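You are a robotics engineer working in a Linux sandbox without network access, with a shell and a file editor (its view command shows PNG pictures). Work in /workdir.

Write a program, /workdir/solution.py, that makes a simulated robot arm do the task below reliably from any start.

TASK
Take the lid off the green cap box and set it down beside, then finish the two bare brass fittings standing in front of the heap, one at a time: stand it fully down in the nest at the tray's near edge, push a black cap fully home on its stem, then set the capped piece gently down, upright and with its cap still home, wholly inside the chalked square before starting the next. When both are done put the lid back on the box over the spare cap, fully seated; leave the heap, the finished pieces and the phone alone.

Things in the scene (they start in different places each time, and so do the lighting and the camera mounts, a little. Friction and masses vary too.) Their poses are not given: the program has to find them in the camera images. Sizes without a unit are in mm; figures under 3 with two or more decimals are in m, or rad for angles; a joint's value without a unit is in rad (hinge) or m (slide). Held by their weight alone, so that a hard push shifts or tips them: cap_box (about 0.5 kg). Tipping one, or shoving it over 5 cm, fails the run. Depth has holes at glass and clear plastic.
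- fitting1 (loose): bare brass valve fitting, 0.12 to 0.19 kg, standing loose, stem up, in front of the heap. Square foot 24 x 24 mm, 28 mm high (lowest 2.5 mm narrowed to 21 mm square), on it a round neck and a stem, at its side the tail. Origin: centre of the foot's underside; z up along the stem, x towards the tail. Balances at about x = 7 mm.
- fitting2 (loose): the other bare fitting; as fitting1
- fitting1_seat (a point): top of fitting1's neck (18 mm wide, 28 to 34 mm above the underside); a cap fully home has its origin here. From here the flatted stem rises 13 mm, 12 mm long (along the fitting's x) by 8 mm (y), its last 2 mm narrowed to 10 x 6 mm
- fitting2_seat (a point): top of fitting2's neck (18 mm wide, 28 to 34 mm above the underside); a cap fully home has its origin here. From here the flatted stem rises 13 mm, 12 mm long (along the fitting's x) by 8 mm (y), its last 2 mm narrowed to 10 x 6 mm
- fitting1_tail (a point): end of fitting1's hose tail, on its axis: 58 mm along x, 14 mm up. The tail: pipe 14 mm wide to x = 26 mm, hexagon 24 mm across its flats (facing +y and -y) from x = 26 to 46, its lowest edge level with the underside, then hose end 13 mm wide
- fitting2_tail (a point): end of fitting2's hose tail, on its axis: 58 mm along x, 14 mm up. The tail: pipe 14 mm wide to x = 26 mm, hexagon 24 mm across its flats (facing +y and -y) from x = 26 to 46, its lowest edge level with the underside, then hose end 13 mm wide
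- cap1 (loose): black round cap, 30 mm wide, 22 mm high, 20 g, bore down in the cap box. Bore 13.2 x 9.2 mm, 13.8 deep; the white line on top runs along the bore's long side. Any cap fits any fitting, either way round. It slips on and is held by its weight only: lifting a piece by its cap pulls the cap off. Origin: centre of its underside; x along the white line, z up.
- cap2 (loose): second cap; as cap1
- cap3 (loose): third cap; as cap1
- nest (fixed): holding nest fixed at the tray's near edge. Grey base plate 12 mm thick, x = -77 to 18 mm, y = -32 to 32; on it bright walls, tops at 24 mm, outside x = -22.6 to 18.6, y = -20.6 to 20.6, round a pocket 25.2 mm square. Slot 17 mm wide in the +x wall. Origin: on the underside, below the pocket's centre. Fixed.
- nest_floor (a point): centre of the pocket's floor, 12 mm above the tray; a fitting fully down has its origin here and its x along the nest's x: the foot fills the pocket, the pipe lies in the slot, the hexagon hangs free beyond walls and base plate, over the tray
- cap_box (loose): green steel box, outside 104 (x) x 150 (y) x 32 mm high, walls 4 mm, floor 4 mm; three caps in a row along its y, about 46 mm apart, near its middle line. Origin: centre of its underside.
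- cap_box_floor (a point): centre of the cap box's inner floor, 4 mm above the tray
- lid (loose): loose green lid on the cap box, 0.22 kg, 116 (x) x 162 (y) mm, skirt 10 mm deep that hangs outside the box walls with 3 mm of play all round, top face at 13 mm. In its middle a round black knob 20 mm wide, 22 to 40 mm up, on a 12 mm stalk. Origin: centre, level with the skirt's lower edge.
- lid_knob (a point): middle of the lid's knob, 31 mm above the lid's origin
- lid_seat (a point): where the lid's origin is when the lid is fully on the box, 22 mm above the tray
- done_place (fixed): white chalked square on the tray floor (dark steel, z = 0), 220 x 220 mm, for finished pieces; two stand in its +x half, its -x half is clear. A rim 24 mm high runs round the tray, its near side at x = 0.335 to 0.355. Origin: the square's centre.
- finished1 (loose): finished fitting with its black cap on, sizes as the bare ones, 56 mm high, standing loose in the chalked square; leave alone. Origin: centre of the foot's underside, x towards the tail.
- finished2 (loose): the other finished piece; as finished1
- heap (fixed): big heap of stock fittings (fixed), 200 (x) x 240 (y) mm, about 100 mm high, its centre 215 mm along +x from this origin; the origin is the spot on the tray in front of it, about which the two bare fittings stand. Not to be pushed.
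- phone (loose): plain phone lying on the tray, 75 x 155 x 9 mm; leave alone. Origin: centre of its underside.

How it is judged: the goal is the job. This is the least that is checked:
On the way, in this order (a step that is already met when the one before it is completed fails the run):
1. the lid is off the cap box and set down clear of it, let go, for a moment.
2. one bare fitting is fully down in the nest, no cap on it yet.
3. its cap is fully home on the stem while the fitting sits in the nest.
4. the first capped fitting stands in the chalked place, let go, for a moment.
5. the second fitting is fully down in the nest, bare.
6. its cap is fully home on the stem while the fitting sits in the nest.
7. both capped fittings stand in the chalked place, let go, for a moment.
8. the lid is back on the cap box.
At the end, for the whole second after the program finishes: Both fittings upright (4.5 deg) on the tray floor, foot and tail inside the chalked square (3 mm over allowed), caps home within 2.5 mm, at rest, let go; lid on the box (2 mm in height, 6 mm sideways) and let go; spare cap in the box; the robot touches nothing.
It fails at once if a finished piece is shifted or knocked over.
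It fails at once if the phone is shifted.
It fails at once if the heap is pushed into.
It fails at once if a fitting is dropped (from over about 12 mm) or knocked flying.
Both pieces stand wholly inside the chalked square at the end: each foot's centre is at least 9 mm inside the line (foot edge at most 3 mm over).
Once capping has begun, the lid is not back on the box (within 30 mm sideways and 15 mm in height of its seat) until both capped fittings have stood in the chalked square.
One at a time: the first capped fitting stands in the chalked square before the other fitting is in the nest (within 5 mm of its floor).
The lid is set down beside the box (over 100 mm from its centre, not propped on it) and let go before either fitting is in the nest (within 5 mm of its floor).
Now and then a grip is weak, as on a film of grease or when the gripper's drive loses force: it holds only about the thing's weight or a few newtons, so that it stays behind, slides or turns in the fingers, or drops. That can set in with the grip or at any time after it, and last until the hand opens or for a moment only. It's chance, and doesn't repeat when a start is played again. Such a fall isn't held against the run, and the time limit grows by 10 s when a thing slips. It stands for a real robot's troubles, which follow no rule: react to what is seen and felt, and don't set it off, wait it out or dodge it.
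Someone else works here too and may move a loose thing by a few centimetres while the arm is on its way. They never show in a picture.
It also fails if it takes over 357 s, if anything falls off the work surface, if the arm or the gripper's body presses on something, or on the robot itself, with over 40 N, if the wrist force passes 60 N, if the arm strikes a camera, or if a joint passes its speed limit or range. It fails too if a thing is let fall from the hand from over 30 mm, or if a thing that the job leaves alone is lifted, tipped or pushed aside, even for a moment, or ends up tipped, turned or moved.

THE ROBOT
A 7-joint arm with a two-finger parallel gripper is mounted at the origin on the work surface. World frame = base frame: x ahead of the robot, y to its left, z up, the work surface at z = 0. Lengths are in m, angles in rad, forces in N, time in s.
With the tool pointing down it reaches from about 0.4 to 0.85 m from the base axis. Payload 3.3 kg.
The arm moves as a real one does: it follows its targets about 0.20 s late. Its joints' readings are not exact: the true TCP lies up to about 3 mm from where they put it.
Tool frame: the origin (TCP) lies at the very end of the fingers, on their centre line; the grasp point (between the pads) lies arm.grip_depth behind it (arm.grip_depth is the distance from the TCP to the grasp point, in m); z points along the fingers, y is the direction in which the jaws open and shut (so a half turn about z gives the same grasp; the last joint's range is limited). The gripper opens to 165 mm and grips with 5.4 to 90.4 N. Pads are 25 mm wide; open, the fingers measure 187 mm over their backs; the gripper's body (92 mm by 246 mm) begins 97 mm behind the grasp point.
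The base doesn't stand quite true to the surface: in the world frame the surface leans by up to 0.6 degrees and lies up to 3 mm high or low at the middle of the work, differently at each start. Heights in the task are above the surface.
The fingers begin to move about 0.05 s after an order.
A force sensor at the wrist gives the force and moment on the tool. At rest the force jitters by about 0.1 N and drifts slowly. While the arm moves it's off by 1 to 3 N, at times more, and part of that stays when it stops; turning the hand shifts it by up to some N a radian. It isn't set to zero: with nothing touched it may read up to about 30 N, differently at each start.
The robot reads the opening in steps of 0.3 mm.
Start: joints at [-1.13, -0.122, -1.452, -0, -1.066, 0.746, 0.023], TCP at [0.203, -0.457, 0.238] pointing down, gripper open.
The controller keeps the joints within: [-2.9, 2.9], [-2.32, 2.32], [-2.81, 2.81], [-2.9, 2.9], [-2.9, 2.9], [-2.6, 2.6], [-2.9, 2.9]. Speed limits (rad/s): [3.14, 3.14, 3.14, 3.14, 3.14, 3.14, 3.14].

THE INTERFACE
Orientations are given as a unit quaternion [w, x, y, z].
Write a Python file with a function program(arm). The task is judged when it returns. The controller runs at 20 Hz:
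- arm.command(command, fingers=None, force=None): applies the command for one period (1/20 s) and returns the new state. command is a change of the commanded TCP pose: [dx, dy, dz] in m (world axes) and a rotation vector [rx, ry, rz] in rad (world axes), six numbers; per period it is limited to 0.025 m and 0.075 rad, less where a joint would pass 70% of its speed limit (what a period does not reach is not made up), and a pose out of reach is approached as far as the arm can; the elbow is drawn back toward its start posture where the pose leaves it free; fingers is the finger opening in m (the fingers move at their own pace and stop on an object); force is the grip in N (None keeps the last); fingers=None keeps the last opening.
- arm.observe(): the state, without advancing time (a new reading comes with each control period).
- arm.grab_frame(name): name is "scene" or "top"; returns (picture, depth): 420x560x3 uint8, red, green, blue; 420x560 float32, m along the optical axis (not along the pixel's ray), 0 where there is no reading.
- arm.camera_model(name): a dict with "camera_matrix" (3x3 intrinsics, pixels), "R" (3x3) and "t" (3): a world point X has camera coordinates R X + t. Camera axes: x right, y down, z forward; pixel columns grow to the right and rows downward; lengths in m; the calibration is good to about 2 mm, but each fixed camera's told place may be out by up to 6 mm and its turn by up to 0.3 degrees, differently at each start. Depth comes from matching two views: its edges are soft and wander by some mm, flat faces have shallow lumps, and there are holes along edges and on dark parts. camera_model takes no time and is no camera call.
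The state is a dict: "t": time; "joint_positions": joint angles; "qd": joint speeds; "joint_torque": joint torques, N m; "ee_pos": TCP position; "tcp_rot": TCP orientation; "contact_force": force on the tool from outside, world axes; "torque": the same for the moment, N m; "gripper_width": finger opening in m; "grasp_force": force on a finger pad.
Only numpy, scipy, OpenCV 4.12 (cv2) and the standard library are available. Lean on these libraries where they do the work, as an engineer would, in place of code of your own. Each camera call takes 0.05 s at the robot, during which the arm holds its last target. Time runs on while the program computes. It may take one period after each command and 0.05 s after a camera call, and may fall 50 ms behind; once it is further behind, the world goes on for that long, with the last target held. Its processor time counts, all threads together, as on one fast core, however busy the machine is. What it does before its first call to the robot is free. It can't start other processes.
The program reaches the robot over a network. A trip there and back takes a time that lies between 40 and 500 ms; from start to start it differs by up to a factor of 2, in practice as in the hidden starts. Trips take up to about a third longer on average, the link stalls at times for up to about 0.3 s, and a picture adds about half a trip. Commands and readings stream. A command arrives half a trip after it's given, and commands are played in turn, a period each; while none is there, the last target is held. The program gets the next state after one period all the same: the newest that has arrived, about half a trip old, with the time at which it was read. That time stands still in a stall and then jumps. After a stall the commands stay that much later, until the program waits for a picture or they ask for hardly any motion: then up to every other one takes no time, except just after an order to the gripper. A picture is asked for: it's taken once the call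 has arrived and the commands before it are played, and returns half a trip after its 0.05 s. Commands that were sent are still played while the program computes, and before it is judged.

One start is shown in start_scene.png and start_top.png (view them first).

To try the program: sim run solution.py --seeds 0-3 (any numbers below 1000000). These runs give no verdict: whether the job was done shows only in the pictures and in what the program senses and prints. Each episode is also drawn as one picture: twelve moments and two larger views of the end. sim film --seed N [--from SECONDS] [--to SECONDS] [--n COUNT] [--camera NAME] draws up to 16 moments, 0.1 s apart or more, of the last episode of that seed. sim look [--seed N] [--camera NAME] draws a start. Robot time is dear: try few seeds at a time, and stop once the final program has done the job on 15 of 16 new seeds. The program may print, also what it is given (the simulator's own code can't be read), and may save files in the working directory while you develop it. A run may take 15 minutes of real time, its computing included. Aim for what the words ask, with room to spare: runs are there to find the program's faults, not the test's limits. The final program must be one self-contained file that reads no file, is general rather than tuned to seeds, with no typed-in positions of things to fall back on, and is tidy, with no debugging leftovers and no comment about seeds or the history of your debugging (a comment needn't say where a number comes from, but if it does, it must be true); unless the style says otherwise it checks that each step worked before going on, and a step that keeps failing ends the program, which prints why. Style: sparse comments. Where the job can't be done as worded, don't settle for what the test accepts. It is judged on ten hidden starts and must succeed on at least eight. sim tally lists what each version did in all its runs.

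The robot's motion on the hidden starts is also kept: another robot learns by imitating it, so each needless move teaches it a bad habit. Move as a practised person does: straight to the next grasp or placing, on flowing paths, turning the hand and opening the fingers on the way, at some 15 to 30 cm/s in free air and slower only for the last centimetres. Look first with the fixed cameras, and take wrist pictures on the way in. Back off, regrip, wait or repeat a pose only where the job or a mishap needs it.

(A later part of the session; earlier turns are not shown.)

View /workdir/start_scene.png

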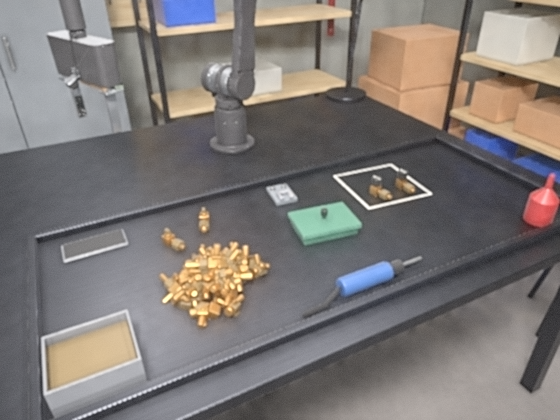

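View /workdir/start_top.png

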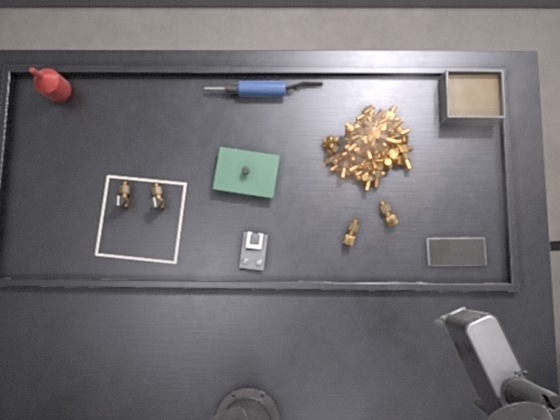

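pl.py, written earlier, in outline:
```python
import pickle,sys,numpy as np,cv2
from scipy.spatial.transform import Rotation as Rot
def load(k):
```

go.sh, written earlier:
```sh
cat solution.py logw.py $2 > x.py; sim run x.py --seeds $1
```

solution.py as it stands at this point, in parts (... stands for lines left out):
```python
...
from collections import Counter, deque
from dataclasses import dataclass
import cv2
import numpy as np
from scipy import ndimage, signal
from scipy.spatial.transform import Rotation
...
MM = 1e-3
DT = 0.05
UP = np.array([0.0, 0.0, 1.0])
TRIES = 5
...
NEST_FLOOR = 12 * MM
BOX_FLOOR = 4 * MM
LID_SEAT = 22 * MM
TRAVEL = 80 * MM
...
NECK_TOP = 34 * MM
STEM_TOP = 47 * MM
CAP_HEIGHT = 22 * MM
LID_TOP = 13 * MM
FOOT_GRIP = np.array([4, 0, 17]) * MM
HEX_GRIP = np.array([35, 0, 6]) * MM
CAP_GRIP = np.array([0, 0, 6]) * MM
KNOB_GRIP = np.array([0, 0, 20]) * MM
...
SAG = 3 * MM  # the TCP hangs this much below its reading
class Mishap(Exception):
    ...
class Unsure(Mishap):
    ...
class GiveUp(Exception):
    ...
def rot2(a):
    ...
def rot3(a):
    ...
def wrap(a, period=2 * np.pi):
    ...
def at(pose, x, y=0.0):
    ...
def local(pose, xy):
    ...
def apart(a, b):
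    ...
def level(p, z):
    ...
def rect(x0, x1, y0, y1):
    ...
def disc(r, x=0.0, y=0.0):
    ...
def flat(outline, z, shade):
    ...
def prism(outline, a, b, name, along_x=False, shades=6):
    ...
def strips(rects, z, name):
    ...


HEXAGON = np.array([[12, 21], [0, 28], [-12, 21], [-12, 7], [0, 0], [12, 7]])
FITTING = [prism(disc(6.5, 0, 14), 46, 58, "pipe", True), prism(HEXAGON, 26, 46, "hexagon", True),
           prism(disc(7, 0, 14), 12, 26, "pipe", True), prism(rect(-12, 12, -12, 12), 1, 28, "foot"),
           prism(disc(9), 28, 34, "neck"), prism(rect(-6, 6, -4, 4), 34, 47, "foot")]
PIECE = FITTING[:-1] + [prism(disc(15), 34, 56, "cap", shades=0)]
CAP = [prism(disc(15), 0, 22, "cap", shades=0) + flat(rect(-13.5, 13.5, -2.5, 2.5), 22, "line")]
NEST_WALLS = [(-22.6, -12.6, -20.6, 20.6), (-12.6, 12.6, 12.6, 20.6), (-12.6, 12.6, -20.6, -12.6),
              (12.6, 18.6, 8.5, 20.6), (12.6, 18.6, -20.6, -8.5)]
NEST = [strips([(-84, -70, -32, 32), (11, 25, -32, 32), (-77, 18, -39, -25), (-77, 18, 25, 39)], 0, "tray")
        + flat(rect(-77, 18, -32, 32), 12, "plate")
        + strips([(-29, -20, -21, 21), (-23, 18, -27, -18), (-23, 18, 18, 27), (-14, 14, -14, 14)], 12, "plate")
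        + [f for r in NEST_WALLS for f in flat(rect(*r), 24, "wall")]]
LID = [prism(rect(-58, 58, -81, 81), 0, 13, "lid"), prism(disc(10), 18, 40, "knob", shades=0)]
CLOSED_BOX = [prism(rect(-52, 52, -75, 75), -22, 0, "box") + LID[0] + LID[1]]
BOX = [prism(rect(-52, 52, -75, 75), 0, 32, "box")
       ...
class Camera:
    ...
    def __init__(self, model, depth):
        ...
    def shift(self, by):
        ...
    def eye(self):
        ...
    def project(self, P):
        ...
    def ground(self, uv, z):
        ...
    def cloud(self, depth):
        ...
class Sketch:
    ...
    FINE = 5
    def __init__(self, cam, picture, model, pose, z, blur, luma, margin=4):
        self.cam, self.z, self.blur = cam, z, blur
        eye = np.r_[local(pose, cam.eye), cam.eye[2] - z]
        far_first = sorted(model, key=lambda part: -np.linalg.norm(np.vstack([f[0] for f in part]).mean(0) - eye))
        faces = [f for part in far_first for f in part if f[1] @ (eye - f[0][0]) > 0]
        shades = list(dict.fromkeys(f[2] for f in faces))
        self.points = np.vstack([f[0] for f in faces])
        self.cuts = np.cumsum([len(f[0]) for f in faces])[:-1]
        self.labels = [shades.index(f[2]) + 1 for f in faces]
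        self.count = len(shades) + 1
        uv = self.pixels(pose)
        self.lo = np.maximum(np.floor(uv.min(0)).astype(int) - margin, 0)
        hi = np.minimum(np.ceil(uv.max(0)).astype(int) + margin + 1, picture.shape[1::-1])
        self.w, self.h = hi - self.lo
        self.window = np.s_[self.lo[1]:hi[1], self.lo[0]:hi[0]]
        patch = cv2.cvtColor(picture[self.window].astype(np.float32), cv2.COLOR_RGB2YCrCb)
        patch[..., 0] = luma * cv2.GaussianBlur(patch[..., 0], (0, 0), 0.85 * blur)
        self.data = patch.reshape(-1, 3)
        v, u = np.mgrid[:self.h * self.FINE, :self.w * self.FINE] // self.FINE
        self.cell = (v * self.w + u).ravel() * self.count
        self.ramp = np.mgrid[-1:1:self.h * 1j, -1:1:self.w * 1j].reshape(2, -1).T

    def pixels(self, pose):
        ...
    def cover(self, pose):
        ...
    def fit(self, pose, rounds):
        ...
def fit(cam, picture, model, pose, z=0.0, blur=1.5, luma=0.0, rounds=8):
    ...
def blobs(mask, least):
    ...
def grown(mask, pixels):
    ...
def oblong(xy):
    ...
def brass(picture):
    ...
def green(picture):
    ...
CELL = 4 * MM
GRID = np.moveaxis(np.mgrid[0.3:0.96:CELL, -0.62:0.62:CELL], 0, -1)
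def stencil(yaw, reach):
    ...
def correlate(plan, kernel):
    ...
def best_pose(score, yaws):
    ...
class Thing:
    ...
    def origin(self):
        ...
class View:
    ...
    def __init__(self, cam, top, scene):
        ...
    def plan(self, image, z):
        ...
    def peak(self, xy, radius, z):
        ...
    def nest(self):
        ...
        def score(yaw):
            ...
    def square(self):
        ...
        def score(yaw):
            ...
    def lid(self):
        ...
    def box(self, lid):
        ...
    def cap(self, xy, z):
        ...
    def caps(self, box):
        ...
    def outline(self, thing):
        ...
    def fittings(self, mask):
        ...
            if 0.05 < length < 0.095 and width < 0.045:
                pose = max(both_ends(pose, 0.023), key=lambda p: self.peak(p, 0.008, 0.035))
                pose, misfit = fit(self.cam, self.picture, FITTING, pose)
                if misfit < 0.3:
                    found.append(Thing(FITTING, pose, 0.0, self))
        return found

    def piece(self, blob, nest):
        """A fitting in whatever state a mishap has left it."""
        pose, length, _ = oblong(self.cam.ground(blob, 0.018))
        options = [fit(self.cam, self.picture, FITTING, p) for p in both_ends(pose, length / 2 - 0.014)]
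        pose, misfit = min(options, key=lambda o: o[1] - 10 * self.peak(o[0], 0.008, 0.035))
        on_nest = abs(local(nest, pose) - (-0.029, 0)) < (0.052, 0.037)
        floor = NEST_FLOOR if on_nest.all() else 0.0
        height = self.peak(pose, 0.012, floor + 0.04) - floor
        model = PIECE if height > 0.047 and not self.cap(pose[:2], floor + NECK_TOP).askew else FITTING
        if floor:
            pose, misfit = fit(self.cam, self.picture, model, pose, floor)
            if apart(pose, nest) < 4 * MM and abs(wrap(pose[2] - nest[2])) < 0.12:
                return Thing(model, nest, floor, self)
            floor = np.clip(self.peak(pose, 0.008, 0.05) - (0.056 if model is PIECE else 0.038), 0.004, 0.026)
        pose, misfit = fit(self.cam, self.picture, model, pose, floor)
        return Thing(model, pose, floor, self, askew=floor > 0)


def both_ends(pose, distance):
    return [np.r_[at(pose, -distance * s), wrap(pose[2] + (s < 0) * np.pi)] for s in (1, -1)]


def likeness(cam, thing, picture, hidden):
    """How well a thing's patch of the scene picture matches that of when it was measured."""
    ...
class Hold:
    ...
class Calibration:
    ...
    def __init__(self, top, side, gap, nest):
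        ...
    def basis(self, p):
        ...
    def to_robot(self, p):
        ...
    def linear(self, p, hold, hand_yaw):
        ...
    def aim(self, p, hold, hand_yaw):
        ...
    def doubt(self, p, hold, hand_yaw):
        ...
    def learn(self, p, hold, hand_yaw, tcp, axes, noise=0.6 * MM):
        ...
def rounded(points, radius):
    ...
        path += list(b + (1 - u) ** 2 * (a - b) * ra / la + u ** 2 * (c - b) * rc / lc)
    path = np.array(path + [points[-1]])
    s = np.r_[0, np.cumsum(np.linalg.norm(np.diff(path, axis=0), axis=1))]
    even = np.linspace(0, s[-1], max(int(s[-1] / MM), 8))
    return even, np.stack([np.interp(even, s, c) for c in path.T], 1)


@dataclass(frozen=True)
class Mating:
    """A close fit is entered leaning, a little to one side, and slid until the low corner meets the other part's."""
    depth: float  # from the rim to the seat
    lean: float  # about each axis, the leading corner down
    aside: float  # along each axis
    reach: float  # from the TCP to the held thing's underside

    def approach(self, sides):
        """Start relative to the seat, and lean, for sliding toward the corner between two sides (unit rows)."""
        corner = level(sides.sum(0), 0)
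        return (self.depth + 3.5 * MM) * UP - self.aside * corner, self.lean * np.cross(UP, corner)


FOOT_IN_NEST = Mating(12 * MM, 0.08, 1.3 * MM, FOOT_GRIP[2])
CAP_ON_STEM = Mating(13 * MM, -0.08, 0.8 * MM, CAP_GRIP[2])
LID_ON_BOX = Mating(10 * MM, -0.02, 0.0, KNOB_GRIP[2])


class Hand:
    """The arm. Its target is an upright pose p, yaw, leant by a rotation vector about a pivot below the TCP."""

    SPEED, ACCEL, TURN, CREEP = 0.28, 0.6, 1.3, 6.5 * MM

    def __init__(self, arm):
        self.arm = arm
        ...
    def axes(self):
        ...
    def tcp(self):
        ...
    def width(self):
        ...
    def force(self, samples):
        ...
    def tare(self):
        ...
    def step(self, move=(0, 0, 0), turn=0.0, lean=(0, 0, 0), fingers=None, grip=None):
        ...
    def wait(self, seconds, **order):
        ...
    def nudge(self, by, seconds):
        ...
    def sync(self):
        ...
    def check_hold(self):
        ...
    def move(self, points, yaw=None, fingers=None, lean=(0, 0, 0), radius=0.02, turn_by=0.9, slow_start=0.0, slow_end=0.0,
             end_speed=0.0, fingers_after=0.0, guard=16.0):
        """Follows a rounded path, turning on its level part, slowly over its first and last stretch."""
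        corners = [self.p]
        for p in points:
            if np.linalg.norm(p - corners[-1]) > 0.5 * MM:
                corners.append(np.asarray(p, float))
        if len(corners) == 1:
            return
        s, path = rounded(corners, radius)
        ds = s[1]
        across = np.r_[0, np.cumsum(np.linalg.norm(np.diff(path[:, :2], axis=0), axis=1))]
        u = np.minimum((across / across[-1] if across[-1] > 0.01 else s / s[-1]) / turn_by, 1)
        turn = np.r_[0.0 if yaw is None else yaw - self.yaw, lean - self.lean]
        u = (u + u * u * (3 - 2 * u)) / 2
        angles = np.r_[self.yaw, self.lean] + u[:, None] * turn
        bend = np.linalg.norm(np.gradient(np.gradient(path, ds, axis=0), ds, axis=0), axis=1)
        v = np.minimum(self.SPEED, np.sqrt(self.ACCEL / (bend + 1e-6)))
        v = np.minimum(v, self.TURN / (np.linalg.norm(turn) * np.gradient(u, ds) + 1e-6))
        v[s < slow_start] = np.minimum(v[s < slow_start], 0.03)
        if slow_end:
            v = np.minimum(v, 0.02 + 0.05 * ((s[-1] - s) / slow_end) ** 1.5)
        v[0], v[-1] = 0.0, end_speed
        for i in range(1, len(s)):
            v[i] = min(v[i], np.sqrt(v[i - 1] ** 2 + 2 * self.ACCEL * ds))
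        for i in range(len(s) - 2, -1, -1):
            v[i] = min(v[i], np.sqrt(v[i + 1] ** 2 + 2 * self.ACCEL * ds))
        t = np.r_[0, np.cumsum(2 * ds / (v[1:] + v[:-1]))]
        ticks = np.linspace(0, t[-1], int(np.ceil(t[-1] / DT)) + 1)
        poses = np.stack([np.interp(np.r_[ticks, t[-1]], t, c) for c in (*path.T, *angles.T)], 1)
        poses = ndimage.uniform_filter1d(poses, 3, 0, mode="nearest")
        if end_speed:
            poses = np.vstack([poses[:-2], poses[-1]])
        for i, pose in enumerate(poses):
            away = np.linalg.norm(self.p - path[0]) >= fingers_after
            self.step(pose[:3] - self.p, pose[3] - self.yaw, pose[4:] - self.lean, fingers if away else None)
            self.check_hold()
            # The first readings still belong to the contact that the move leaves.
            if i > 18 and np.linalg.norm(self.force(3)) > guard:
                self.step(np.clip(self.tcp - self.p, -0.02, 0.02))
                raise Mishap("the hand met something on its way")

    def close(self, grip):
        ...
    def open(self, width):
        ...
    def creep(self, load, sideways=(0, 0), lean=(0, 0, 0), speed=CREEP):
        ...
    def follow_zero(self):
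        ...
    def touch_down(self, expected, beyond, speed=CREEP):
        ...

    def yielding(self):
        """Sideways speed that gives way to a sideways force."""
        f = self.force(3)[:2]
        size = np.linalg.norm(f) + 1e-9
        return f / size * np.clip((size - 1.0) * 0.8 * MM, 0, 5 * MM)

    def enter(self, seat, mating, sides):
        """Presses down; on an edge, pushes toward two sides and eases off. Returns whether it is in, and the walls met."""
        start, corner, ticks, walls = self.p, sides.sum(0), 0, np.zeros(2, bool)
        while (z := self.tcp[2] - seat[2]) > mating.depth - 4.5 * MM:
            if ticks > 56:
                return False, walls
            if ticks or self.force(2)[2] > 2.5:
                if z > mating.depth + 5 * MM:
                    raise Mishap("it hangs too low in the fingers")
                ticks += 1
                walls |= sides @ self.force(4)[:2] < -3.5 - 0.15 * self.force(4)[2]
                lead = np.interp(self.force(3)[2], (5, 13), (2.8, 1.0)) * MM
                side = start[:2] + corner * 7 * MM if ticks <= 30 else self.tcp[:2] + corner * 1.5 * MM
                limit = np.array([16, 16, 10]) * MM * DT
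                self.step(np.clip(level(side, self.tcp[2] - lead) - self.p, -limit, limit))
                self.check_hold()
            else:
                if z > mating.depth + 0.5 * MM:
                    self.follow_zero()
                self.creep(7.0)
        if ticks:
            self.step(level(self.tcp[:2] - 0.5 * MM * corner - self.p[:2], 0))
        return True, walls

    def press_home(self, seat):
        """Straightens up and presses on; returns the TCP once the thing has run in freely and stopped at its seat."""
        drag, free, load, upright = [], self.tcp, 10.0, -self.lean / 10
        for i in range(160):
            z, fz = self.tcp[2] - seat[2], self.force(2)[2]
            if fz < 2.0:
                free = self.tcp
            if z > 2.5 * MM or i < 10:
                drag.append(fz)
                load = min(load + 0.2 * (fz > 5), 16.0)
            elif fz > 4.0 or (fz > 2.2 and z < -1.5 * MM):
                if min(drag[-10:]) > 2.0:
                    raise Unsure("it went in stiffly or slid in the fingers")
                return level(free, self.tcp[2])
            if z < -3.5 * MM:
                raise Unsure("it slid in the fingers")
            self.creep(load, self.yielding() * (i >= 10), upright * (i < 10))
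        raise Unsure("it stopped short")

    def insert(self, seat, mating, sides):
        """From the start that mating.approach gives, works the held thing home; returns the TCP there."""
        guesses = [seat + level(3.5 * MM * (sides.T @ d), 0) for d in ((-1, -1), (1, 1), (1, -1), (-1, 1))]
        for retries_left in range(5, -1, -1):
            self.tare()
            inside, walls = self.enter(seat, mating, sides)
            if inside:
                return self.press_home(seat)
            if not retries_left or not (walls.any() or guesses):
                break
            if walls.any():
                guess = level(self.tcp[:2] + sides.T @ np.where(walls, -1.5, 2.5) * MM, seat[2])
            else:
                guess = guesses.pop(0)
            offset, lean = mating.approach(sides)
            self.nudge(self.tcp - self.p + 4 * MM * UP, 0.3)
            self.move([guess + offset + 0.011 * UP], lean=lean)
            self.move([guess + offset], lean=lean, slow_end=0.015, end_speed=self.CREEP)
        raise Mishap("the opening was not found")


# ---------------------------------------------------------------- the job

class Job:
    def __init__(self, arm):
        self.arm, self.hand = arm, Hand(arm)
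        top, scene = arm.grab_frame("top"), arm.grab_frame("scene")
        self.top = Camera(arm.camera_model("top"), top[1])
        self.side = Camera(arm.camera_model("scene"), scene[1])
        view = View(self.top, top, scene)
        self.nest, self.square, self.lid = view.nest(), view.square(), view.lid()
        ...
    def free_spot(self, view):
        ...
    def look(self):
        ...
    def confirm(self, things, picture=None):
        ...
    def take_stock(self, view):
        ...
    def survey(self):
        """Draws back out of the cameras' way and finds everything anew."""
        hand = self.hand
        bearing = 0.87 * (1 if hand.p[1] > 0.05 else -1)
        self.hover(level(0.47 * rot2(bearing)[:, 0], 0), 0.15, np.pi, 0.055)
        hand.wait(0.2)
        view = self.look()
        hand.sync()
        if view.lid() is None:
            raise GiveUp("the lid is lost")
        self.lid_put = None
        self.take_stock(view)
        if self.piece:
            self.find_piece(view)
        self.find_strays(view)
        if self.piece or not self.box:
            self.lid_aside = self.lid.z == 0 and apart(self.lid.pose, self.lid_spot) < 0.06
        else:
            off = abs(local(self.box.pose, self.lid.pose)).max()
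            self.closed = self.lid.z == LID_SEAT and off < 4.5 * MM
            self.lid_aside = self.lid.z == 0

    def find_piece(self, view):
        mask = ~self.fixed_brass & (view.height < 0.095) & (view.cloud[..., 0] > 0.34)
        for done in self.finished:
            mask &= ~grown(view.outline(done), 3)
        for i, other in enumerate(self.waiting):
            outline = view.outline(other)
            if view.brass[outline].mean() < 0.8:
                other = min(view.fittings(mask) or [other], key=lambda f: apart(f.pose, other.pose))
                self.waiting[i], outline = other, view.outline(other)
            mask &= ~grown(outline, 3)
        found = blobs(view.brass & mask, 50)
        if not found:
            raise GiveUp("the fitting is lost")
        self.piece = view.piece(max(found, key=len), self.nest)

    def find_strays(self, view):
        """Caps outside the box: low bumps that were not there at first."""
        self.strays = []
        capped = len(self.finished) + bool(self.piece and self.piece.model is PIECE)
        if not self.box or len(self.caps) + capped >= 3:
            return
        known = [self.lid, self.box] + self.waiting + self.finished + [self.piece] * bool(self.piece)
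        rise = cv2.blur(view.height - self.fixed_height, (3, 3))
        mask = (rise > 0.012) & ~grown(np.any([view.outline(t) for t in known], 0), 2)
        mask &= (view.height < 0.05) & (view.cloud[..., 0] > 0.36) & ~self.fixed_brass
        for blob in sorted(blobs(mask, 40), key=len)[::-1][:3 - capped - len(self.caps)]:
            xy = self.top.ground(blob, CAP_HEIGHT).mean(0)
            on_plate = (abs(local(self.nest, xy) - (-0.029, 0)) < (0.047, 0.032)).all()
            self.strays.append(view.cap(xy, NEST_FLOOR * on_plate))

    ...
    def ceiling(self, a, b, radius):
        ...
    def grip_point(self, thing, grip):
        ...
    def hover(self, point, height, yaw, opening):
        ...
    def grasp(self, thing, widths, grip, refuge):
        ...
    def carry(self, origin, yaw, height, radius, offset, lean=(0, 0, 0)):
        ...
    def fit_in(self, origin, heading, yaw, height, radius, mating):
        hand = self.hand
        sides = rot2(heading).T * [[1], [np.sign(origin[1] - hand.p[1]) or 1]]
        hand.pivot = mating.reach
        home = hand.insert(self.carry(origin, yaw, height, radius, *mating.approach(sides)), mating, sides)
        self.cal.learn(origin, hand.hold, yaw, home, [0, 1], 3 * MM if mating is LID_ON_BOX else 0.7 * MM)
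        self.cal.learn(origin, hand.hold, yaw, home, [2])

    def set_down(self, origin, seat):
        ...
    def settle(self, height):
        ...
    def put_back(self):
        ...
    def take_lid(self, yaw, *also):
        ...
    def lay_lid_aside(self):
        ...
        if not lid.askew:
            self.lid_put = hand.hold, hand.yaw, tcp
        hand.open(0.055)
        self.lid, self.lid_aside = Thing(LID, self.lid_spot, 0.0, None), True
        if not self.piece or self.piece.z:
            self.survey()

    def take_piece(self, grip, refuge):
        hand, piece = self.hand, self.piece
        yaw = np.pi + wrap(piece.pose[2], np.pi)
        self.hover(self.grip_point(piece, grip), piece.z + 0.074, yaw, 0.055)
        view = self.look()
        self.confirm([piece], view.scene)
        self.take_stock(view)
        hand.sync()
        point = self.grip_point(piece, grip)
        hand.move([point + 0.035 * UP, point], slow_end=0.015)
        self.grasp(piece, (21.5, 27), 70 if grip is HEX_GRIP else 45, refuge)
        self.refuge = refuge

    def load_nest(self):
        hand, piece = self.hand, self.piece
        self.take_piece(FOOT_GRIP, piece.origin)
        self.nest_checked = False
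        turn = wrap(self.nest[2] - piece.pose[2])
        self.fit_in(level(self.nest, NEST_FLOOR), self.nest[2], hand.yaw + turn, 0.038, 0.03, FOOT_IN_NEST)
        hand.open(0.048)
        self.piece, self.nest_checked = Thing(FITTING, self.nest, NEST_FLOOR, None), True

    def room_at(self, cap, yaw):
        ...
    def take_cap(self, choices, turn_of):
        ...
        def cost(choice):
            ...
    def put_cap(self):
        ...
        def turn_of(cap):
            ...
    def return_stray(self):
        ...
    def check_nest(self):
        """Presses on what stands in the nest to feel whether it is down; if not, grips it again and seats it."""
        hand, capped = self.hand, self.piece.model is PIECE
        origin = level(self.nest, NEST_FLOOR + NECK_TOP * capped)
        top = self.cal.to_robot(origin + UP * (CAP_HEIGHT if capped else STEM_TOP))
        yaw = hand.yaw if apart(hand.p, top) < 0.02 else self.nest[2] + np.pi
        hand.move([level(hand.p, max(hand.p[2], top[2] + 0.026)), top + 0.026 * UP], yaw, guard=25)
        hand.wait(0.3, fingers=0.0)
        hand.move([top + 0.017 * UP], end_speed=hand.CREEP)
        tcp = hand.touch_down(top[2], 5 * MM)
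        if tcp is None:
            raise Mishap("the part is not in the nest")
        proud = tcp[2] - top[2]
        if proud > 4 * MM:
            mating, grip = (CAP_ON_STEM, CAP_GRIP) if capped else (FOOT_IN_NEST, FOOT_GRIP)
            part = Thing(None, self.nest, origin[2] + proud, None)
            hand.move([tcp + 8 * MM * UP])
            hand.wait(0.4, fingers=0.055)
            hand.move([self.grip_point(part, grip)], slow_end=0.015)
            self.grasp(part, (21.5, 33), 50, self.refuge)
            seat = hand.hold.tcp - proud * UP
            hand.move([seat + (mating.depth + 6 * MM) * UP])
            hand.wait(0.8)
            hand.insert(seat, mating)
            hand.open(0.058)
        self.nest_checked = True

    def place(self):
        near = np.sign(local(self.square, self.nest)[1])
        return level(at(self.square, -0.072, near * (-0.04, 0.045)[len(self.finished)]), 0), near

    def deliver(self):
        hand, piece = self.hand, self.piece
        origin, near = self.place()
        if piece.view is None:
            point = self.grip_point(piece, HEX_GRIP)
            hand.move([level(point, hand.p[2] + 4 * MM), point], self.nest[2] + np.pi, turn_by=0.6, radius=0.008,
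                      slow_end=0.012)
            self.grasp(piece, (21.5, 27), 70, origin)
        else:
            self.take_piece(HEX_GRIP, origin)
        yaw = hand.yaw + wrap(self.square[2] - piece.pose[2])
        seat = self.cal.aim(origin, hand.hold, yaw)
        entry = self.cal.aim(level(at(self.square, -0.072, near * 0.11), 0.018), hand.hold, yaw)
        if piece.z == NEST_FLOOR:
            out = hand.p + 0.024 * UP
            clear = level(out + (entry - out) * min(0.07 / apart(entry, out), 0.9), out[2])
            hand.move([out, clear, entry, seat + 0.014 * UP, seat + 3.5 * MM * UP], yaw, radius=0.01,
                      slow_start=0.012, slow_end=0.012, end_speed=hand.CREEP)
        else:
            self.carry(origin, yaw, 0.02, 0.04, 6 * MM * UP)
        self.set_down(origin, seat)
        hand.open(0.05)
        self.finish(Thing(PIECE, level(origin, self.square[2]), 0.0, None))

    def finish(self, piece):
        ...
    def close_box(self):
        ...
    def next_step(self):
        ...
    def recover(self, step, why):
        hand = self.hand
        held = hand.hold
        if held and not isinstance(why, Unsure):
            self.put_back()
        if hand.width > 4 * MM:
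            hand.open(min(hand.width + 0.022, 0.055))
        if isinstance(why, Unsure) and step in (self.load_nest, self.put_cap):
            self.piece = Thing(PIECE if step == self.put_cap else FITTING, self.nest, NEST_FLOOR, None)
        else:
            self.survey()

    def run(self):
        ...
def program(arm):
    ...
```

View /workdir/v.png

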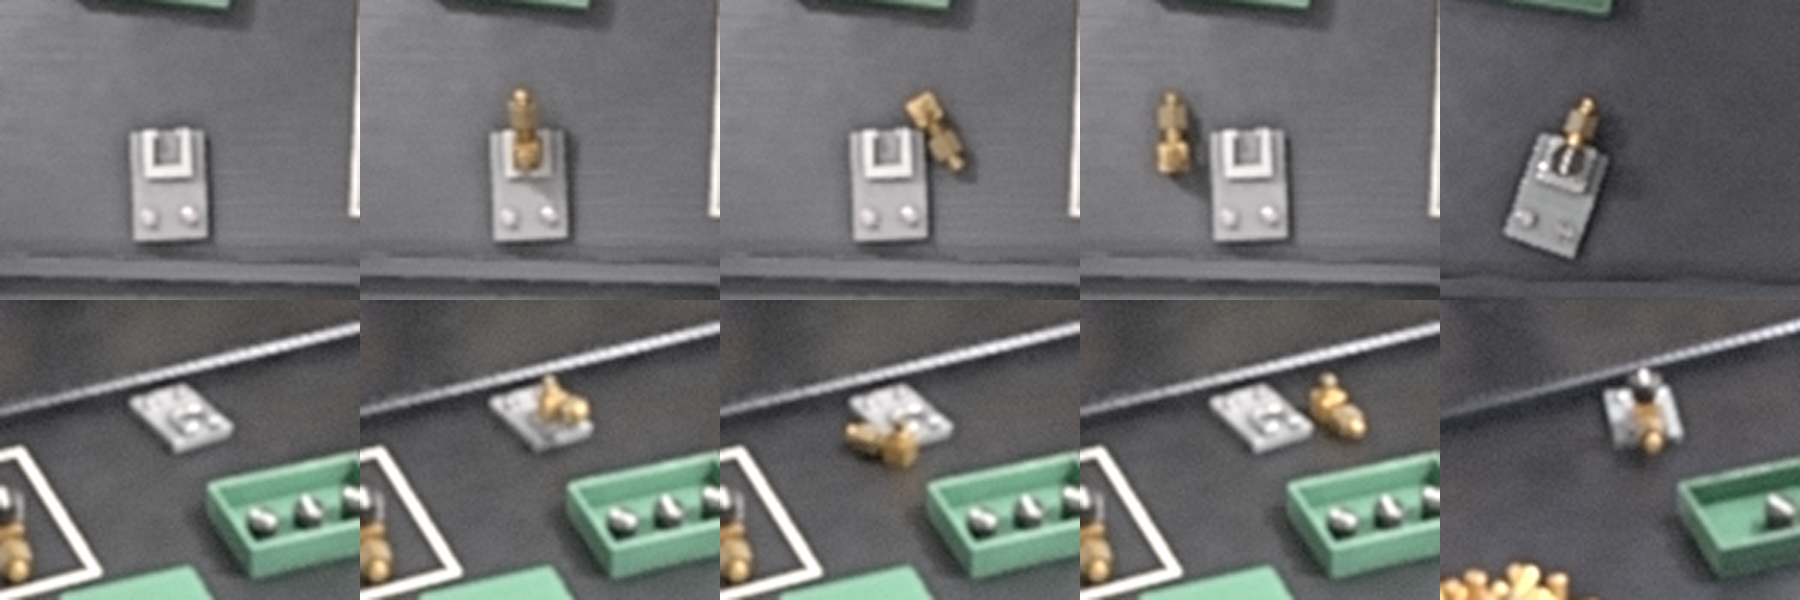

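```bash
cd /workdir; python3 - <<'E'
s=open('solution.py').read()
def rep(a,b,n=1):
    global s
    assert s.count(a)>=1,a
    s=s.replace(a,b)
def cut(a,b,new):
    global s
    i=s.index(a); j=s.index(b,i); s=s[:i]+new+s[j:]
rep('''CAP = [prism(disc(15), 0''','''LYING = [lying(model, side) for model in (FITTING, PIECE) for side in (-1, 1)]
CAP = [prism(disc(15), 0''')
rep('''HEXAGON = ''','''def lying(model, side):
    R = Rotation.from_rotvec([side * np.pi / 2, 0, 0])
    return [[(R.apply(q - 0.014 * UP) + 0.012 * UP, R.apply(n), shade) for q, n, shade in part] for part in model]


HEXAGON = ''')
rep('''        self.count = len(shades) + 1
''','''        self.count = len(shades) + 1
        self.names = [shade[0] for shade in shades]
        self.heights = [z + np.mean([f[0][:, 2].mean() for f in faces if f[2] == shade]) for shade in shades]
''')
cut("    def piece(self, blob","def both_ends",'''    def piece(self, blob, nest, floor):
        """A fitting in whatever state a mishap has left it: the guess that best explains colour and height."""
        r, _, b = np.moveaxis(self.picture.astype(np.float32), -1, 0)
        yellow = (r - b) / (r + 20)
        yellow = np.clip(yellow / np.percentile(yellow[blob[:, 1], blob[:, 0]], 75), 0, 1)
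        u, v = blob.mean(0).astype(int)
        near = np.s_[max(v - 28, 0):v + 29, max(u - 28, 0):u + 29]

        def mismatch(thing):
            sketch = Sketch(self.cam, self.picture, thing.model, thing.pose, thing.z, 1.5, 0)
            C = sketch.cover(thing.pose)[:, :sketch.count].reshape(sketch.h, sketch.w, -1)
            colour, rise = np.zeros(yellow.shape), np.zeros(yellow.shape)
            colour[sketch.window] = C[..., 1:] @ [name != "cap" for name in sketch.names]
            rise[sketch.window] = C[..., 1:] @ sketch.heights - (1 - C[..., 0]) * floor[sketch.window]
            errors = (colour - yellow)[near] / 0.3, (cv2.GaussianBlur(rise, (0, 0), 1.5) + floor - self.height)[near] / 0.008
            return sum(np.minimum(e ** 2, 9).sum() for e in errors)

        pose, length, _ = oblong(self.cam.ground(blob, 0.018))
        beside_nest = (abs(local(nest, pose) - (-0.025, 0)) < (0.085, 0.05)).all()
        guesses = [Thing(model, nest, NEST_FLOOR, self) for model in (FITTING, PIECE) if beside_nest]
        for start in both_ends(pose, 0.046 - length / 3):
            for model, z in [(m, 0.0) for m in [FITTING, PIECE] + LYING] + [(FITTING, 0.02), (PIECE, 0.02)] * int(beside_nest):
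                fitted = fit(self.cam, self.picture, model, start, z, rounds=6)[0]
                if apart(fitted, nest) > 4 * MM or abs(wrap(fitted[2] - nest[2])) > 0.12:
                    guesses.append(Thing(model, fitted, z, self, askew=z > 0))
        return min(guesses, key=mismatch)


''')
cut("@dataclass(frozen=True)","    def approach",'''@dataclass(frozen=True)
class Mating:
    """A close fit is entered leaning, a little to one side, and slid over until its low corner catches."""
    depth: float  # from the rim to the seat
    lean: float  # about each axis, the leading corner down
    aside: float  # along each axis
    reach: float  # from the TCP to the held thing's underside
    firm: bool  # whether the other part stands still when pushed

''')
cut("FOOT_IN_NEST =","class Hand:",'''FOOT_IN_NEST = Mating(12 * MM, 0.08, 1.5 * MM, FOOT_GRIP[2], True)
CAP_ON_STEM = Mating(13 * MM, -0.08, 1.5 * MM, CAP_GRIP[2], False)
LID_ON_BOX = Mating(10 * MM, 0.0, 0.0, KNOB_GRIP[2], False)


''')
cut("    def enter(self","# ---------------------------------------------------------------- the job",'''    def enter(self, seat, mating, sides):
        """Presses down; on an edge, pushes toward two sides and eases off. Returns whether it is in, and the walls met."""
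        corner, ticks, walls = sides.sum(0), 0, np.zeros(2, bool)
        toward = self.p[:2] + corner * (7 if mating.firm else 5.5) * MM
        while (z := self.tcp[2] - seat[2]) > mating.depth - 4.5 * MM:
            if ticks > 50:
                return False, walls & mating.firm
            if ticks or self.force(2)[2] > 2.5:
                if z > mating.depth + 5 * MM:
                    raise Mishap("it hangs too low in the fingers")
                ticks += 1
                if ticks == 28:
                    toward = self.tcp[:2] + corner * 1.5 * MM if mating.firm else seat[:2]
                walls |= sides @ self.force(4)[:2] < -3.5 - 0.15 * self.force(4)[2]
                lead = np.interp(self.force(3)[2], (5, 13), (2.8, 1.0)) * MM
                limit = np.array([16, 16, 10]) * MM * DT
                self.step(np.clip(level(toward, self.tcp[2] - lead) - self.p, -limit, limit))
                self.check_hold()
            else:
                if z > mating.depth + 0.5 * MM:
                    self.follow_zero()
                self.creep(7.0)
        if ticks:
            self.step(level((self.tcp[:2] - 0.5 * MM * corner if mating.firm else seat[:2]) - self.p[:2], 0))
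        return True, walls

    def press_home(self, seat):
        """Straightens up and presses on; returns the TCP once the thing has run in freely and stopped at its seat."""
        drag, heights, free, upright = [], deque(maxlen=30), self.tcp, -self.lean / 10
        for i in range(200):
            z, fz = self.tcp[2] - seat[2], self.force(2)[2]
            heights.append(z)
            if fz < 2.0:
                free = self.tcp
            if z > 3 * MM or i < 10:
                drag.append(fz)
            elif fz > 4.0 or (fz > 2.2 and z < -1.5 * MM):
                if min(drag[-10:]) > 2.0:
                    raise Unsure("it went in stiffly or slid in the fingers")
                return level(free, self.tcp[2])
            if z < -3.5 * MM:
                raise Unsure("it slid in the fingers")
            if len(heights) == heights.maxlen and np.ptp(heights) < 0.4 * MM:
                break
            self.creep(12.0, self.yielding() * (i >= 10), upright * (i < 10))
        raise Unsure("it stopped short")

    def start_over(self, seat, mating, sides):
        offset, lean = mating.approach(sides)
        self.move([seat + offset + 0.011 * UP], lean=lean)
        self.move([seat + offset], lean=lean, slow_end=0.015, end_speed=self.CREEP)

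    def insert(self, seat, mating, sides):
        """From the start that mating.approach gives, works the held thing home; returns the TCP there."""
        guesses = [seat + level(3.5 * MM * (sides.T @ d), 0) for d in ((-1, -1), (1, 1), (1, -1), (-1, 1))]
        for retries_left in range(0 if mating is LID_ON_BOX else 5, -1, -1):
            self.tare()
            inside, walls = self.enter(seat, mating, sides)
            if inside:
                return self.press_home(seat)
            if not retries_left or not (walls.any() or guesses):
                break
            seat = level(self.tcp[:2] + sides.T @ np.where(walls, -1.5, 2.5) * MM, seat[2]) if walls.any() else guesses.pop(0)
            self.nudge(self.tcp - self.p + 5 * MM * UP, 0.3)
            self.start_over(seat, mating, sides)
        raise Mishap("the opening was not found")


''')
rep('''        if len(corners) == 1:
            return
''','''        if len(corners) == 1:
            return
        if np.linalg.norm(corners[-1][:2]) > REACH:
            raise GiveUp("a thing lies out of reach")
''')
rep("SAG = 3","REACH = 0.86\nSAG = 3")
rep("3 * MM if mating is LID_ON_BOX else 0.7 * MM)","(0.6 if mating.firm else 2.5) * MM)")
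rep("self.piece = view.piece(max(found, key=len), self.nest)","""self.piece = view.piece(max(found, key=len), self.nest, self.fixed_height)
        if any(self.piece.model is model for model in LYING):
            raise GiveUp("the fitting has fallen on its side")""")
rep("""        mask &= (view.height < 0.05) & (view.cloud[..., 0] > 0.36) & ~self.fixed_brass
""","""        mask &= (view.height < 0.05) & (view.height > 0.01) & (view.cloud[..., 0] > 0.3) & ~self.fixed_brass
        mask &= np.linalg.norm(view.cloud[..., :2], axis=-1) < REACH
""")
cut("    def take_piece","        view = self.look()",'''    def take_piece(self, grip, heading, refuge):
        """Grips the fitting so that the hand can turn it to a heading; returns the hand's yaw for that."""
        hand, piece = self.hand, self.piece
        turn = wrap(heading - piece.pose[2])
        yaw = np.pi + wrap(piece.pose[2] + turn / 2, np.pi) - turn / 2
        self.hover(self.grip_point(piece, grip), piece.z + 0.074, yaw, 0.055)
''')
rep("        self.refuge = refuge\n","        self.refuge = refuge\n        return yaw + turn\n")
cut("        hand, piece = self.hand, self.piece\n        self.take_piece(FOOT","        hand.open(0.048)",'''        yaw = self.take_piece(FOOT_GRIP, self.nest[2], self.piece.origin if self.piece.z == 0 else self.refuge)
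        self.nest_checked = False
        self.fit_in(level(self.nest, NEST_FLOOR), self.nest[2], yaw, 0.04, 0.03, FOOT_IN_NEST)
''')
rep("        hand.open(0.048)","        self.hand.open(0.048)")
cut("        if proud > 4 * MM:","    def place(self)",'''        hand.move([tcp + 7 * MM * UP])
        hand.wait(0.3, fingers=0.058)
        if proud > 3 * MM:
            mating, grip = (CAP_ON_STEM, CAP_GRIP) if capped else (FOOT_IN_NEST, FOOT_GRIP)
            part = Thing(None, self.nest, origin[2] + proud, None)
            hand.move([self.grip_point(part, grip)], self.nest[2] + np.pi, slow_end=0.015)
            self.grasp(part, (21.5, 33), 50, self.refuge)
            seat, sides, hand.pivot = hand.hold.tcp - proud * UP, rot2(self.nest[2]).T, mating.reach
            hand.move([seat + mating.depth * UP], slow_start=0.01)
            hand.start_over(seat, mating, sides)
            hand.insert(seat, mating, sides)
            hand.open(0.058)
        self.nest_checked = True

''')
rep('''            self.grasp(piece, (21.5, 27), 70, origin)
        else:
            self.take_piece(HEX_GRIP, origin)
        yaw = hand.yaw + wrap(self.square[2] - piece.pose[2])
''','''            self.grasp(piece, (21.5, 27), 70, origin)
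            yaw = self.square[2] + np.pi
        else:
            yaw = self.take_piece(HEX_GRIP, self.square[2], origin)
''')
rep("and step in (self.load_nest, self.put_cap):\n            self.piece = Thing(PIECE if step == self.put_cap else FITTING, self.nest, NEST_FLOOR, None)",
"and step in (self.load_nest, self.put_cap, self.check_nest):\n            self.piece = Thing(PIECE if step == self.put_cap else self.piece.model, self.nest, NEST_FLOOR, None)")
rep('''        if self.piece:
            self.find_piece(view)
''','''        if self.piece:
            self.find_piece(view)
            if self.piece.model is PIECE and self.piece.z == 0 and self.in_square(self.piece):
                self.finish(self.piece)
''')
rep("    def place(self):",'''    def in_square(self, piece):
        ends = local(self.square, np.array([at(piece.pose, 0), at(piece.pose, 0.045)]))
        return (abs(ends) < 0.085).all() and ends[:, 0].max() < 0

    def place(self):''')
cut("        near = np.sign(local(self.square, self.nest)[1])\n        return level","    def deliver",'''        """Where the next piece goes (the first one farther from the nest), and on which side the nest is."""
        near = np.sign(local(self.square, self.nest)[1])
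        y = -0.04 * near
        if self.finished:
            first = local(self.square, self.finished[0].pose)[1]
            y = max((0.045 * near, -0.07 * near), key=lambda y: min(abs(y - first), 0.075))
        return level(at(self.square, -0.072, y), 0), near

''')
rep("""        else:
            self.carry(origin, yaw, 0.02, 0.04, 6 * MM * UP)""","""        else:
            self.carry(origin, yaw, 0.07 if self.finished else 0.02, 0.04, 6 * MM * UP)""")
open('solution.py','w').write(s)
E
cat > off.py <<'E'
from solution import *
import solution as S, pickle, time
from pl import load
np.set_printoptions(precision=1,suppress=True,linewidth=200)
f=lambda p:np.array(p)*[1e3,1e3,57.3]
class A:
    def __init__(s,o): s.o=o
    def observe(s): return s.o['s0']
    def grab_frame(s,n): return s.o['pics'][n=='scene'][3]
    def camera_model(s,n): return s.o[n]
def name(t): return 'bare' if t.model is FITTING else 'capped' if t.model is PIECE else 'lying'
def views(o,j):
    P=o['pics']
    for a,b in zip(P[:-1],P[1:]):
        if a[0]=='top': yield a[1],a[2],View(j.top,a[3],b[3])
E
cat > t7.py <<'E'
from off import *
for k in ('2983042','2615943','2777123'):
    o=load(k); j=Job(A(o)); print(k,f(j.nest))
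    for i,st,v in views(o,j):
        if i>0 and st['ee_pos'][0]<.35:
            t=time.process_time(); j.take_stock(v); j.find_piece(v); j.find_strays(v); print(i,name(j.piece),f(j.piece.pose),j.piece.z,j.strays and f(j.strays[0].pose),'%.2f'%(time.process_time()-t))
E
OMP_NUM_THREADS=1 python3 t7.py; sh go.sh 0-7
```

```text
2983042 [448.8 -27.3   3.8]
1016 bare [516.9 239.8   3.8] 0.0 [] 1.35
1694 bare [448.8 -27.3   3.8] 0.012 [] 1.49
2083 bare [ 486.8  -59.1 -147.7] 0.0 [] 1.02
2473 bare [441.4  37.8   4.6] 0.0 [] 0.91
2615943 [462.2 -16.6 -18.2]
782 capped [462.2 -16.6 -18.2] 0.012 [] 0.84
2777123 [475.3 -19.  -22.2]
332 bare [ 486.1 -228.1   11.1] 0.0 [] 0.77
seed 0: ran (83.64 s, 0.68 s of it while the program computed)
  peaks (forces smoothed over 0.04 s; joint_speed as a share of its limit): {'wrist_N': 18.72, 'joint_speed': 0.49}
  printed:
     13.5 #234 learn [0, 1] [-2.6  2.6] 
     21.1 #385 insert 307 12 find 2.1 took 3.9 err [-0.2 -1.  -0.5]
     32.5 #605 insert 509 13 find 3.0 took 4.8 err [ 0.9 -1.  -0.5]
     52.0 #977 insert 901 12 find 2.2 took 3.8 err [-0.2 -0.2 -0.3]
     63.0 #1190 insert 1097 13 find 3.0 took 4.6 err [ 1.  -1.1 -0.2]
     79.8 #1520 insert 1465 10 find 1.7 took 2.8 err [ 0.5 -1.6 -0.2]
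     79.8 #1520 learn [0, 1] [ 0.5 -1.6] 
    Done.
    forcedrops [] like [1.0, 0.99, 0.99, 0.99, 0.99, 0.99, 0.99, 0.99, 0.94]
    saved 6698623
seed 1: ran (132.38 s, 1.77 s of it while the program computed)
  peaks (forces smoothed over 0.04 s; joint_speed as a share of its limit): {'wrist_N': 21.95, 'joint_speed': 0.48}
  printed:
     13.7 #231 learn [0, 1] [-2.9 -3.7] 
     21.1 #377 insert 304 12 find 1.8 took 3.6 err [ 1.3 -2.4  0.1]
     31.1 #571 insert 500 13 find 1.8 took 3.5 err [ 0.   0.4 -0.3]
     45.5 #837 MISHAP it slipped from the fingers
    load nest: it slipped from the fingers
     45.5 #837 put_back
     48.7 #883 survey lid ('', array([ 723.8, -171.9,   88.1]), 0, '') piece ('', array([487.2, 388.5, -20.6]), 0, '') caps [False, False] strays []
     57.9 #1052 insert 994 12 find 1.7 took 2.9 err [ 0.   0.1 -0.1]
     68.8 #1263   stuck [False False] [ 3.1 -0.3 10.4] [-2.8  0.  12.6]
     73.7 #1362   stuck [False False] [ 4.4  0.3 11.9] [-2.2 -0.1 12.3]
     78.4 #1456   stuck [False False] [ 4.5 -2.7 13.1] [-2.1 -0.5 12. ]
     83.2 #1551   stuck [False False] [ 4.3 -0.8 12.6] [-2.  -1.4 12.2]
     88.2 #1651   stuck [False False] [ 8.7 -0.5 11.3] [ 1.   0.8 10.5]
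     88.2 #1651 MISHAP the opening was not found
    put cap: the opening was not found
     88.2 #1651 put_back
     96.2 #1790 survey lid ('', array([ 723.7, -171.8,   88.3]), 0, '') piece ('', array([461.6,  50.2,  20.6]), 12, '') caps [False, False] strays []
     96.2 #1790 check_nest
    112.0 #2099 insert 2024 13 find 1.9 took 3.8 err [ 0.4 -0.3 -0. ]
    128.6 #2423 insert 2371 10 find 1.5 took 2.6 err [ 1.9  0.1 -0.2]
    128.6 #2423 learn [0, 1] [1.9 0.1] 
    Done.
    forcedrops [821, 1062] like [0.99, 1.0, 0.98, 0.99, 1.0, 0.95, 0.98, 1.0, 0.99, 1.0, 0.99, 0.97]
    saved 6961543
seed 2: ran (135.49 s, 1.8 s of it while the program computed)
  peaks (forces smoothed over 0.04 s; joint_speed as a share of its limit): {'wrist_N': 22.87, 'joint_speed': 0.44}
  printed:
     10.0 #168 MISHAP it has shifted in the fingers
    lay lid aside: it has shifted in the fingers
     15.1 #240 survey lid ('', array([734.8, 193.3,  82.5]), 0, '') piece ('', array([ 530. , -240.6,  -25.6]), 0, '') caps [False, False, False] strays []
     27.3 #456   stuck [False  True] [-0.1 -2.3 10. ] [-2.  -1.6 12.7]
     32.8 #567 insert 376 12 find 2.5 took 9.6 err [-0.7 -4.8 -0.4]
     44.0 #779   stuck [False False] [ 2.  -0.8 12.9] [-1.9  0.   8.8]
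     49.5 #889 insert 701 13 find 2.2 took 9.4 err [-3.8 -2.6  0.1]
     69.3 #1259   stuck [False False] [-0.1 -1.3 13.7] [-2.3  0.  12.9]
     73.7 #1346   stuck [False False] [ 3.7 -0.3 15.7] [-1.8  3.4 14.9]
     75.3 #1379 MISHAP it hangs too low in the fingers
    load nest: it hangs too low in the fingers
     75.3 #1379 put_back
     84.6 #1538 survey lid ('', array([734.8, 193.3,  82.5]), 0, '') piece ('', array([ 500.9, -357.2,  -18.5]), 0, '') caps [False, False] strays []
     96.1 #1744 insert 1652 12 find 2.5 took 4.6 err [-0.9  0.1 -0.3]
    106.9 #1948 insert 1872 13 find 1.9 took 3.8 err [ 1.5 -0.4 -0.2]
    116.6 #2130 MISHAP it has been moved
    close box: it has been moved
    121.3 #2199 survey lid ('', array([734.8, 193.3,  82.5]), 0, '') piece None caps [False] strays []
    131.2 #2386 insert 2330 10 find 1.8 took 2.8 err [ 0.6 -0.6 -0.2]
    131.2 #2386 learn [0, 1] [ 0.6 -0.6] 
    Done.
    forcedrops [107, 1040, 1152, 2400] like [0.99, 1.0, 0.99, 0.99, 1.0, 1.0, 0.98, 0.99, 0.99, 0.83, 0.98, 0.97]
    saved 6901443
seed 3: ran (98.95 s, 1.14 s of it while the program computed)
  peaks (forces smoothed over 0.04 s; joint_speed as a share of its limit): {'wrist_N': 21.9, 'joint_speed': 0.46}
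  printed:
     13.6 #234 learn [0, 1] [3.9 2.2] 
     21.7 #395 insert 316 12 find 2.2 took 4.0 err [ 2.1 -1.4 -0.2]
     27.2 #498 MISHAP it slipped from the fingers
    put cap: it slipped from the fingers
     27.2 #498 put_back
     31.9 #566 survey lid ('', array([ 733.3, -201.4,   84. ]), 0, '') piece ('', array([448.8, -27.3,   3.8]), 12, '') caps [False, False, False] strays []
     31.9 #566 check_nest
     48.2 #882 insert 814 13 find 1.7 took 3.4 err [-1.4  0.2 -1. ]
     68.5 #1269 insert 1184 12 find 2.1 took 4.3 err [-0.3  0.1 -1. ]
     78.6 #1462 insert 1396 13 find 1.7 took 3.3 err [-2.4  0.4 -0.3]
     95.1 #1783 insert 1728 10 find 1.7 took 2.8 err [ 0.6  0.3 -0.1]
     95.1 #1783 learn [0, 1] [0.6 0.3] 
    Done.
    forcedrops [406, 482, 1797] like [1.0, 1.0, 1.0, 0.99, 1.0, 0.99, 0.99, 1.0, 0.99, 0.99, 0.88]
    saved 6809242
seed 4: ran (89.73 s, 0.72 s of it while the program computed)
  peaks (forces smoothed over 0.04 s; joint_speed as a share of its limit): {'wrist_N': 20.76, 'joint_speed': 0.46}
  printed:
     13.7 #228 learn [0, 1] [7.7 0.7] 
     21.6 #383 insert 304 12 find 2.1 took 4.0 err [ 0.5 -1.5 -0.4]
     31.9 #580 insert 514 13 find 1.7 took 3.3 err [-1.   1.9 -0.2]
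     51.8 #959 insert 880 12 find 2.2 took 4.0 err [ 1.  -0.5 -0.2]
     62.6 #1166 insert 1088 13 find 2.0 took 3.9 err [ 1.4  0.4 -0.1]
     71.8 #1340 MISHAP it has been moved
    close box: it has been moved
     76.2 #1410 survey lid ('', array([ 736.8, -196.1,   84. ]), 0, '') piece None caps [False] strays []
     85.9 #1596 insert 1544 10 find 1.6 took 2.6 err [ 0.4 -0.3 -0.2]
     85.9 #1596 learn [0, 1] [ 0.4 -0.3] 
    Done.
    forcedrops [591, 1231] like [0.99, 0.98, 1.0, 0.99, 0.99, 1.0, 0.99, 0.99, 0.86, 1.0, 0.99]
    saved 7053674
seed 5: ran (130.22 s, 1.12 s of it while the program computed)
  peaks (forces smoothed over 0.04 s; joint_speed as a share of its limit): {'wrist_N': 24.86, 'joint_speed': 0.46}
  printed:
     13.6 #227 learn [0, 1] [2.5 2.5] 
     20.9 #370 insert 306 12 find 1.7 took 3.2 err [-1.2 -2.4 -0.3]
     31.3 #571   stuck [False False] [ 6.7 -2.3 11.7] [ 1.5 -0.4  9.7]
     36.1 #667   stuck [False False] [ 3.  -1.5 12.7] [-1.5  1.6 12.6]
     40.9 #763   stuck [False False] [ 1.6 -0.1 10.9] [-2.4  2.4 14. ]
     45.7 #859   stuck [False False] [ 2.3 -1.2 13.1] [-1.3  1.2 12.9]
     50.4 #953   stuck [False False] [ 4.8 -0.5 12.5] [-0.9  0.7 12.9]
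     50.4 #953 MISHAP the opening was not found
    put cap: the opening was not found
     50.4 #953 put_back
     60.6 #1135 survey lid ('', array([718. , 154. ,  82.1]), 0, '') piece ('', array([477. ,  28.4,  -9.7]), 12, '') caps [False, False, False] strays []
     60.6 #1135 check_nest
     77.9 #1472 insert 1381 13 find 2.9 took 4.6 err [-0.8 -1.  -0.3]
     98.4 #1865 insert 1778 12 find 2.5 took 4.3 err [-0.1 -0.8 -0.1]
    109.8 #2083 insert 1991 13 find 2.8 took 4.6 err [ 0.8 -0.7 -0.2]
    126.5 #2409 insert 2356 10 find 1.6 took 2.7 err [ 0.6 -2.1 -0.2]
    126.5 #2409 learn [0, 1] [ 0.6 -2.1] 
    Done.
    forcedrops [175] like [1.0, 1.0, 0.98, 0.99, 0.96, 0.99, 0.99, 0.96, 0.99, 0.98, 0.92]
    saved 7295026
seed 6: ran (88.4 s, 0.52 s of it while the program computed)
  peaks (forces smoothed over 0.04 s; joint_speed as a share of its limit): {'wrist_N': 18.54, 'joint_speed': 0.41}
  printed:
     13.9 #233 learn [0, 1] [1.6 2.3] 
     21.6 #386 insert 310 12 find 2.1 took 3.8 err [0.9 0.  0. ]
     32.0 #585 insert 513 13 find 1.8 took 3.6 err [ 0.3 -0.  -0.3]
     52.5 #976 MISHAP it slid in the fingers
    load nest: it slid in the fingers
     53.1 #987 check_nest
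     68.1 #1278 insert 1206 13 find 1.7 took 3.6 err [-0.3  0.6 -1.7]
     84.7 #1602 insert 1550 10 find 1.6 took 2.6 err [ 2.  -1.9  0. ]
     84.7 #1602 learn [0, 1] [ 2.  -1.9] 
    Done.
    forcedrops [732, 1165] like [0.99, 1.0, 0.99, 0.99, 1.0, 0.99, 0.99, 1.0, 0.88]
    saved 7275129
seed 7: ran (116.91 s, 1.32 s of it while the program computed)
  peaks (forces smoothed over 0.04 s; joint_speed as a share of its limit): {'wrist_N': 23.91, 'joint_speed': 0.48}
  printed:
     14.3 #235 learn [0, 1] [0.4 1.5] 
     21.8 #383 insert 307 12 find 1.9 took 3.8 err [-1.6 -0.4 -0.5]
     32.3 #584   stuck [False False] [ 5.6 -0.7 11.3] [ 0.2 -1.5  9.3]
     37.3 #686   stuck [False False] [ 3.4  1.  11. ] [-0.7  0.8 10.7]
     42.3 #785 insert 505 13 find 1.8 took 14.0 err [ 4.3  0.8 -0.3]
     62.4 #1169 insert 1089 12 find 2.0 took 4.0 err [ 1.8 -0.6 -0.4]
     68.3 #1276 MISHAP it slipped from the fingers
    put cap: it slipped from the fingers
     68.3 #1276 put_back
     72.9 #1343 survey lid ('', array([ 728.2, -152.8,  -84.3]), 0, '') piece ('', array([468.5,  34.5, -12.1]), 12, '') caps [False, False] strays []
     72.9 #1343 check_nest
     89.0 #1658 insert 1579 13 find 2.0 took 4.0 err [-0.  -0.9 -0.2]
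     98.9 #1846 MISHAP it has been moved
    close box: it has been moved
    103.3 #1916 survey lid ('', array([ 728.3, -152.8,  -84.3]), 0, '') piece None caps [False] strays []
    113.0 #2103 insert 2048 10 find 1.7 took 2.8 err [ 0.4  0.1 -0.2]
    113.0 #2103 learn [0, 1] [0.4 0.1] 
    Done.
    forcedrops [395, 1261] like [1.0, 1.0, 1.0, 0.99, 1.0, 1.0, 0.99, 1.0, 0.99, 1.0, 0.79, 1.0, 1.0]
    saved 7435265
seed 0 drawn, picture: /workdir/pics/film_41_0.png
seed 1 drawn, picture: /workdir/pics/film_41_1.png
seed 2 drawn, picture: /workdir/pics/film_41_2.png
seed 3 drawn, picture: /workdir/pics/film_41_3.png
seed 4 drawn, picture: /workdir/pics/film_41_4.png
seed 5 drawn, picture: /workdir/pics/film_41_5.png
seed 6 drawn, picture: /workdir/pics/film_41_6.png
seed 7 drawn, picture: /workdir/pics/film_41_7.png
8 run
```

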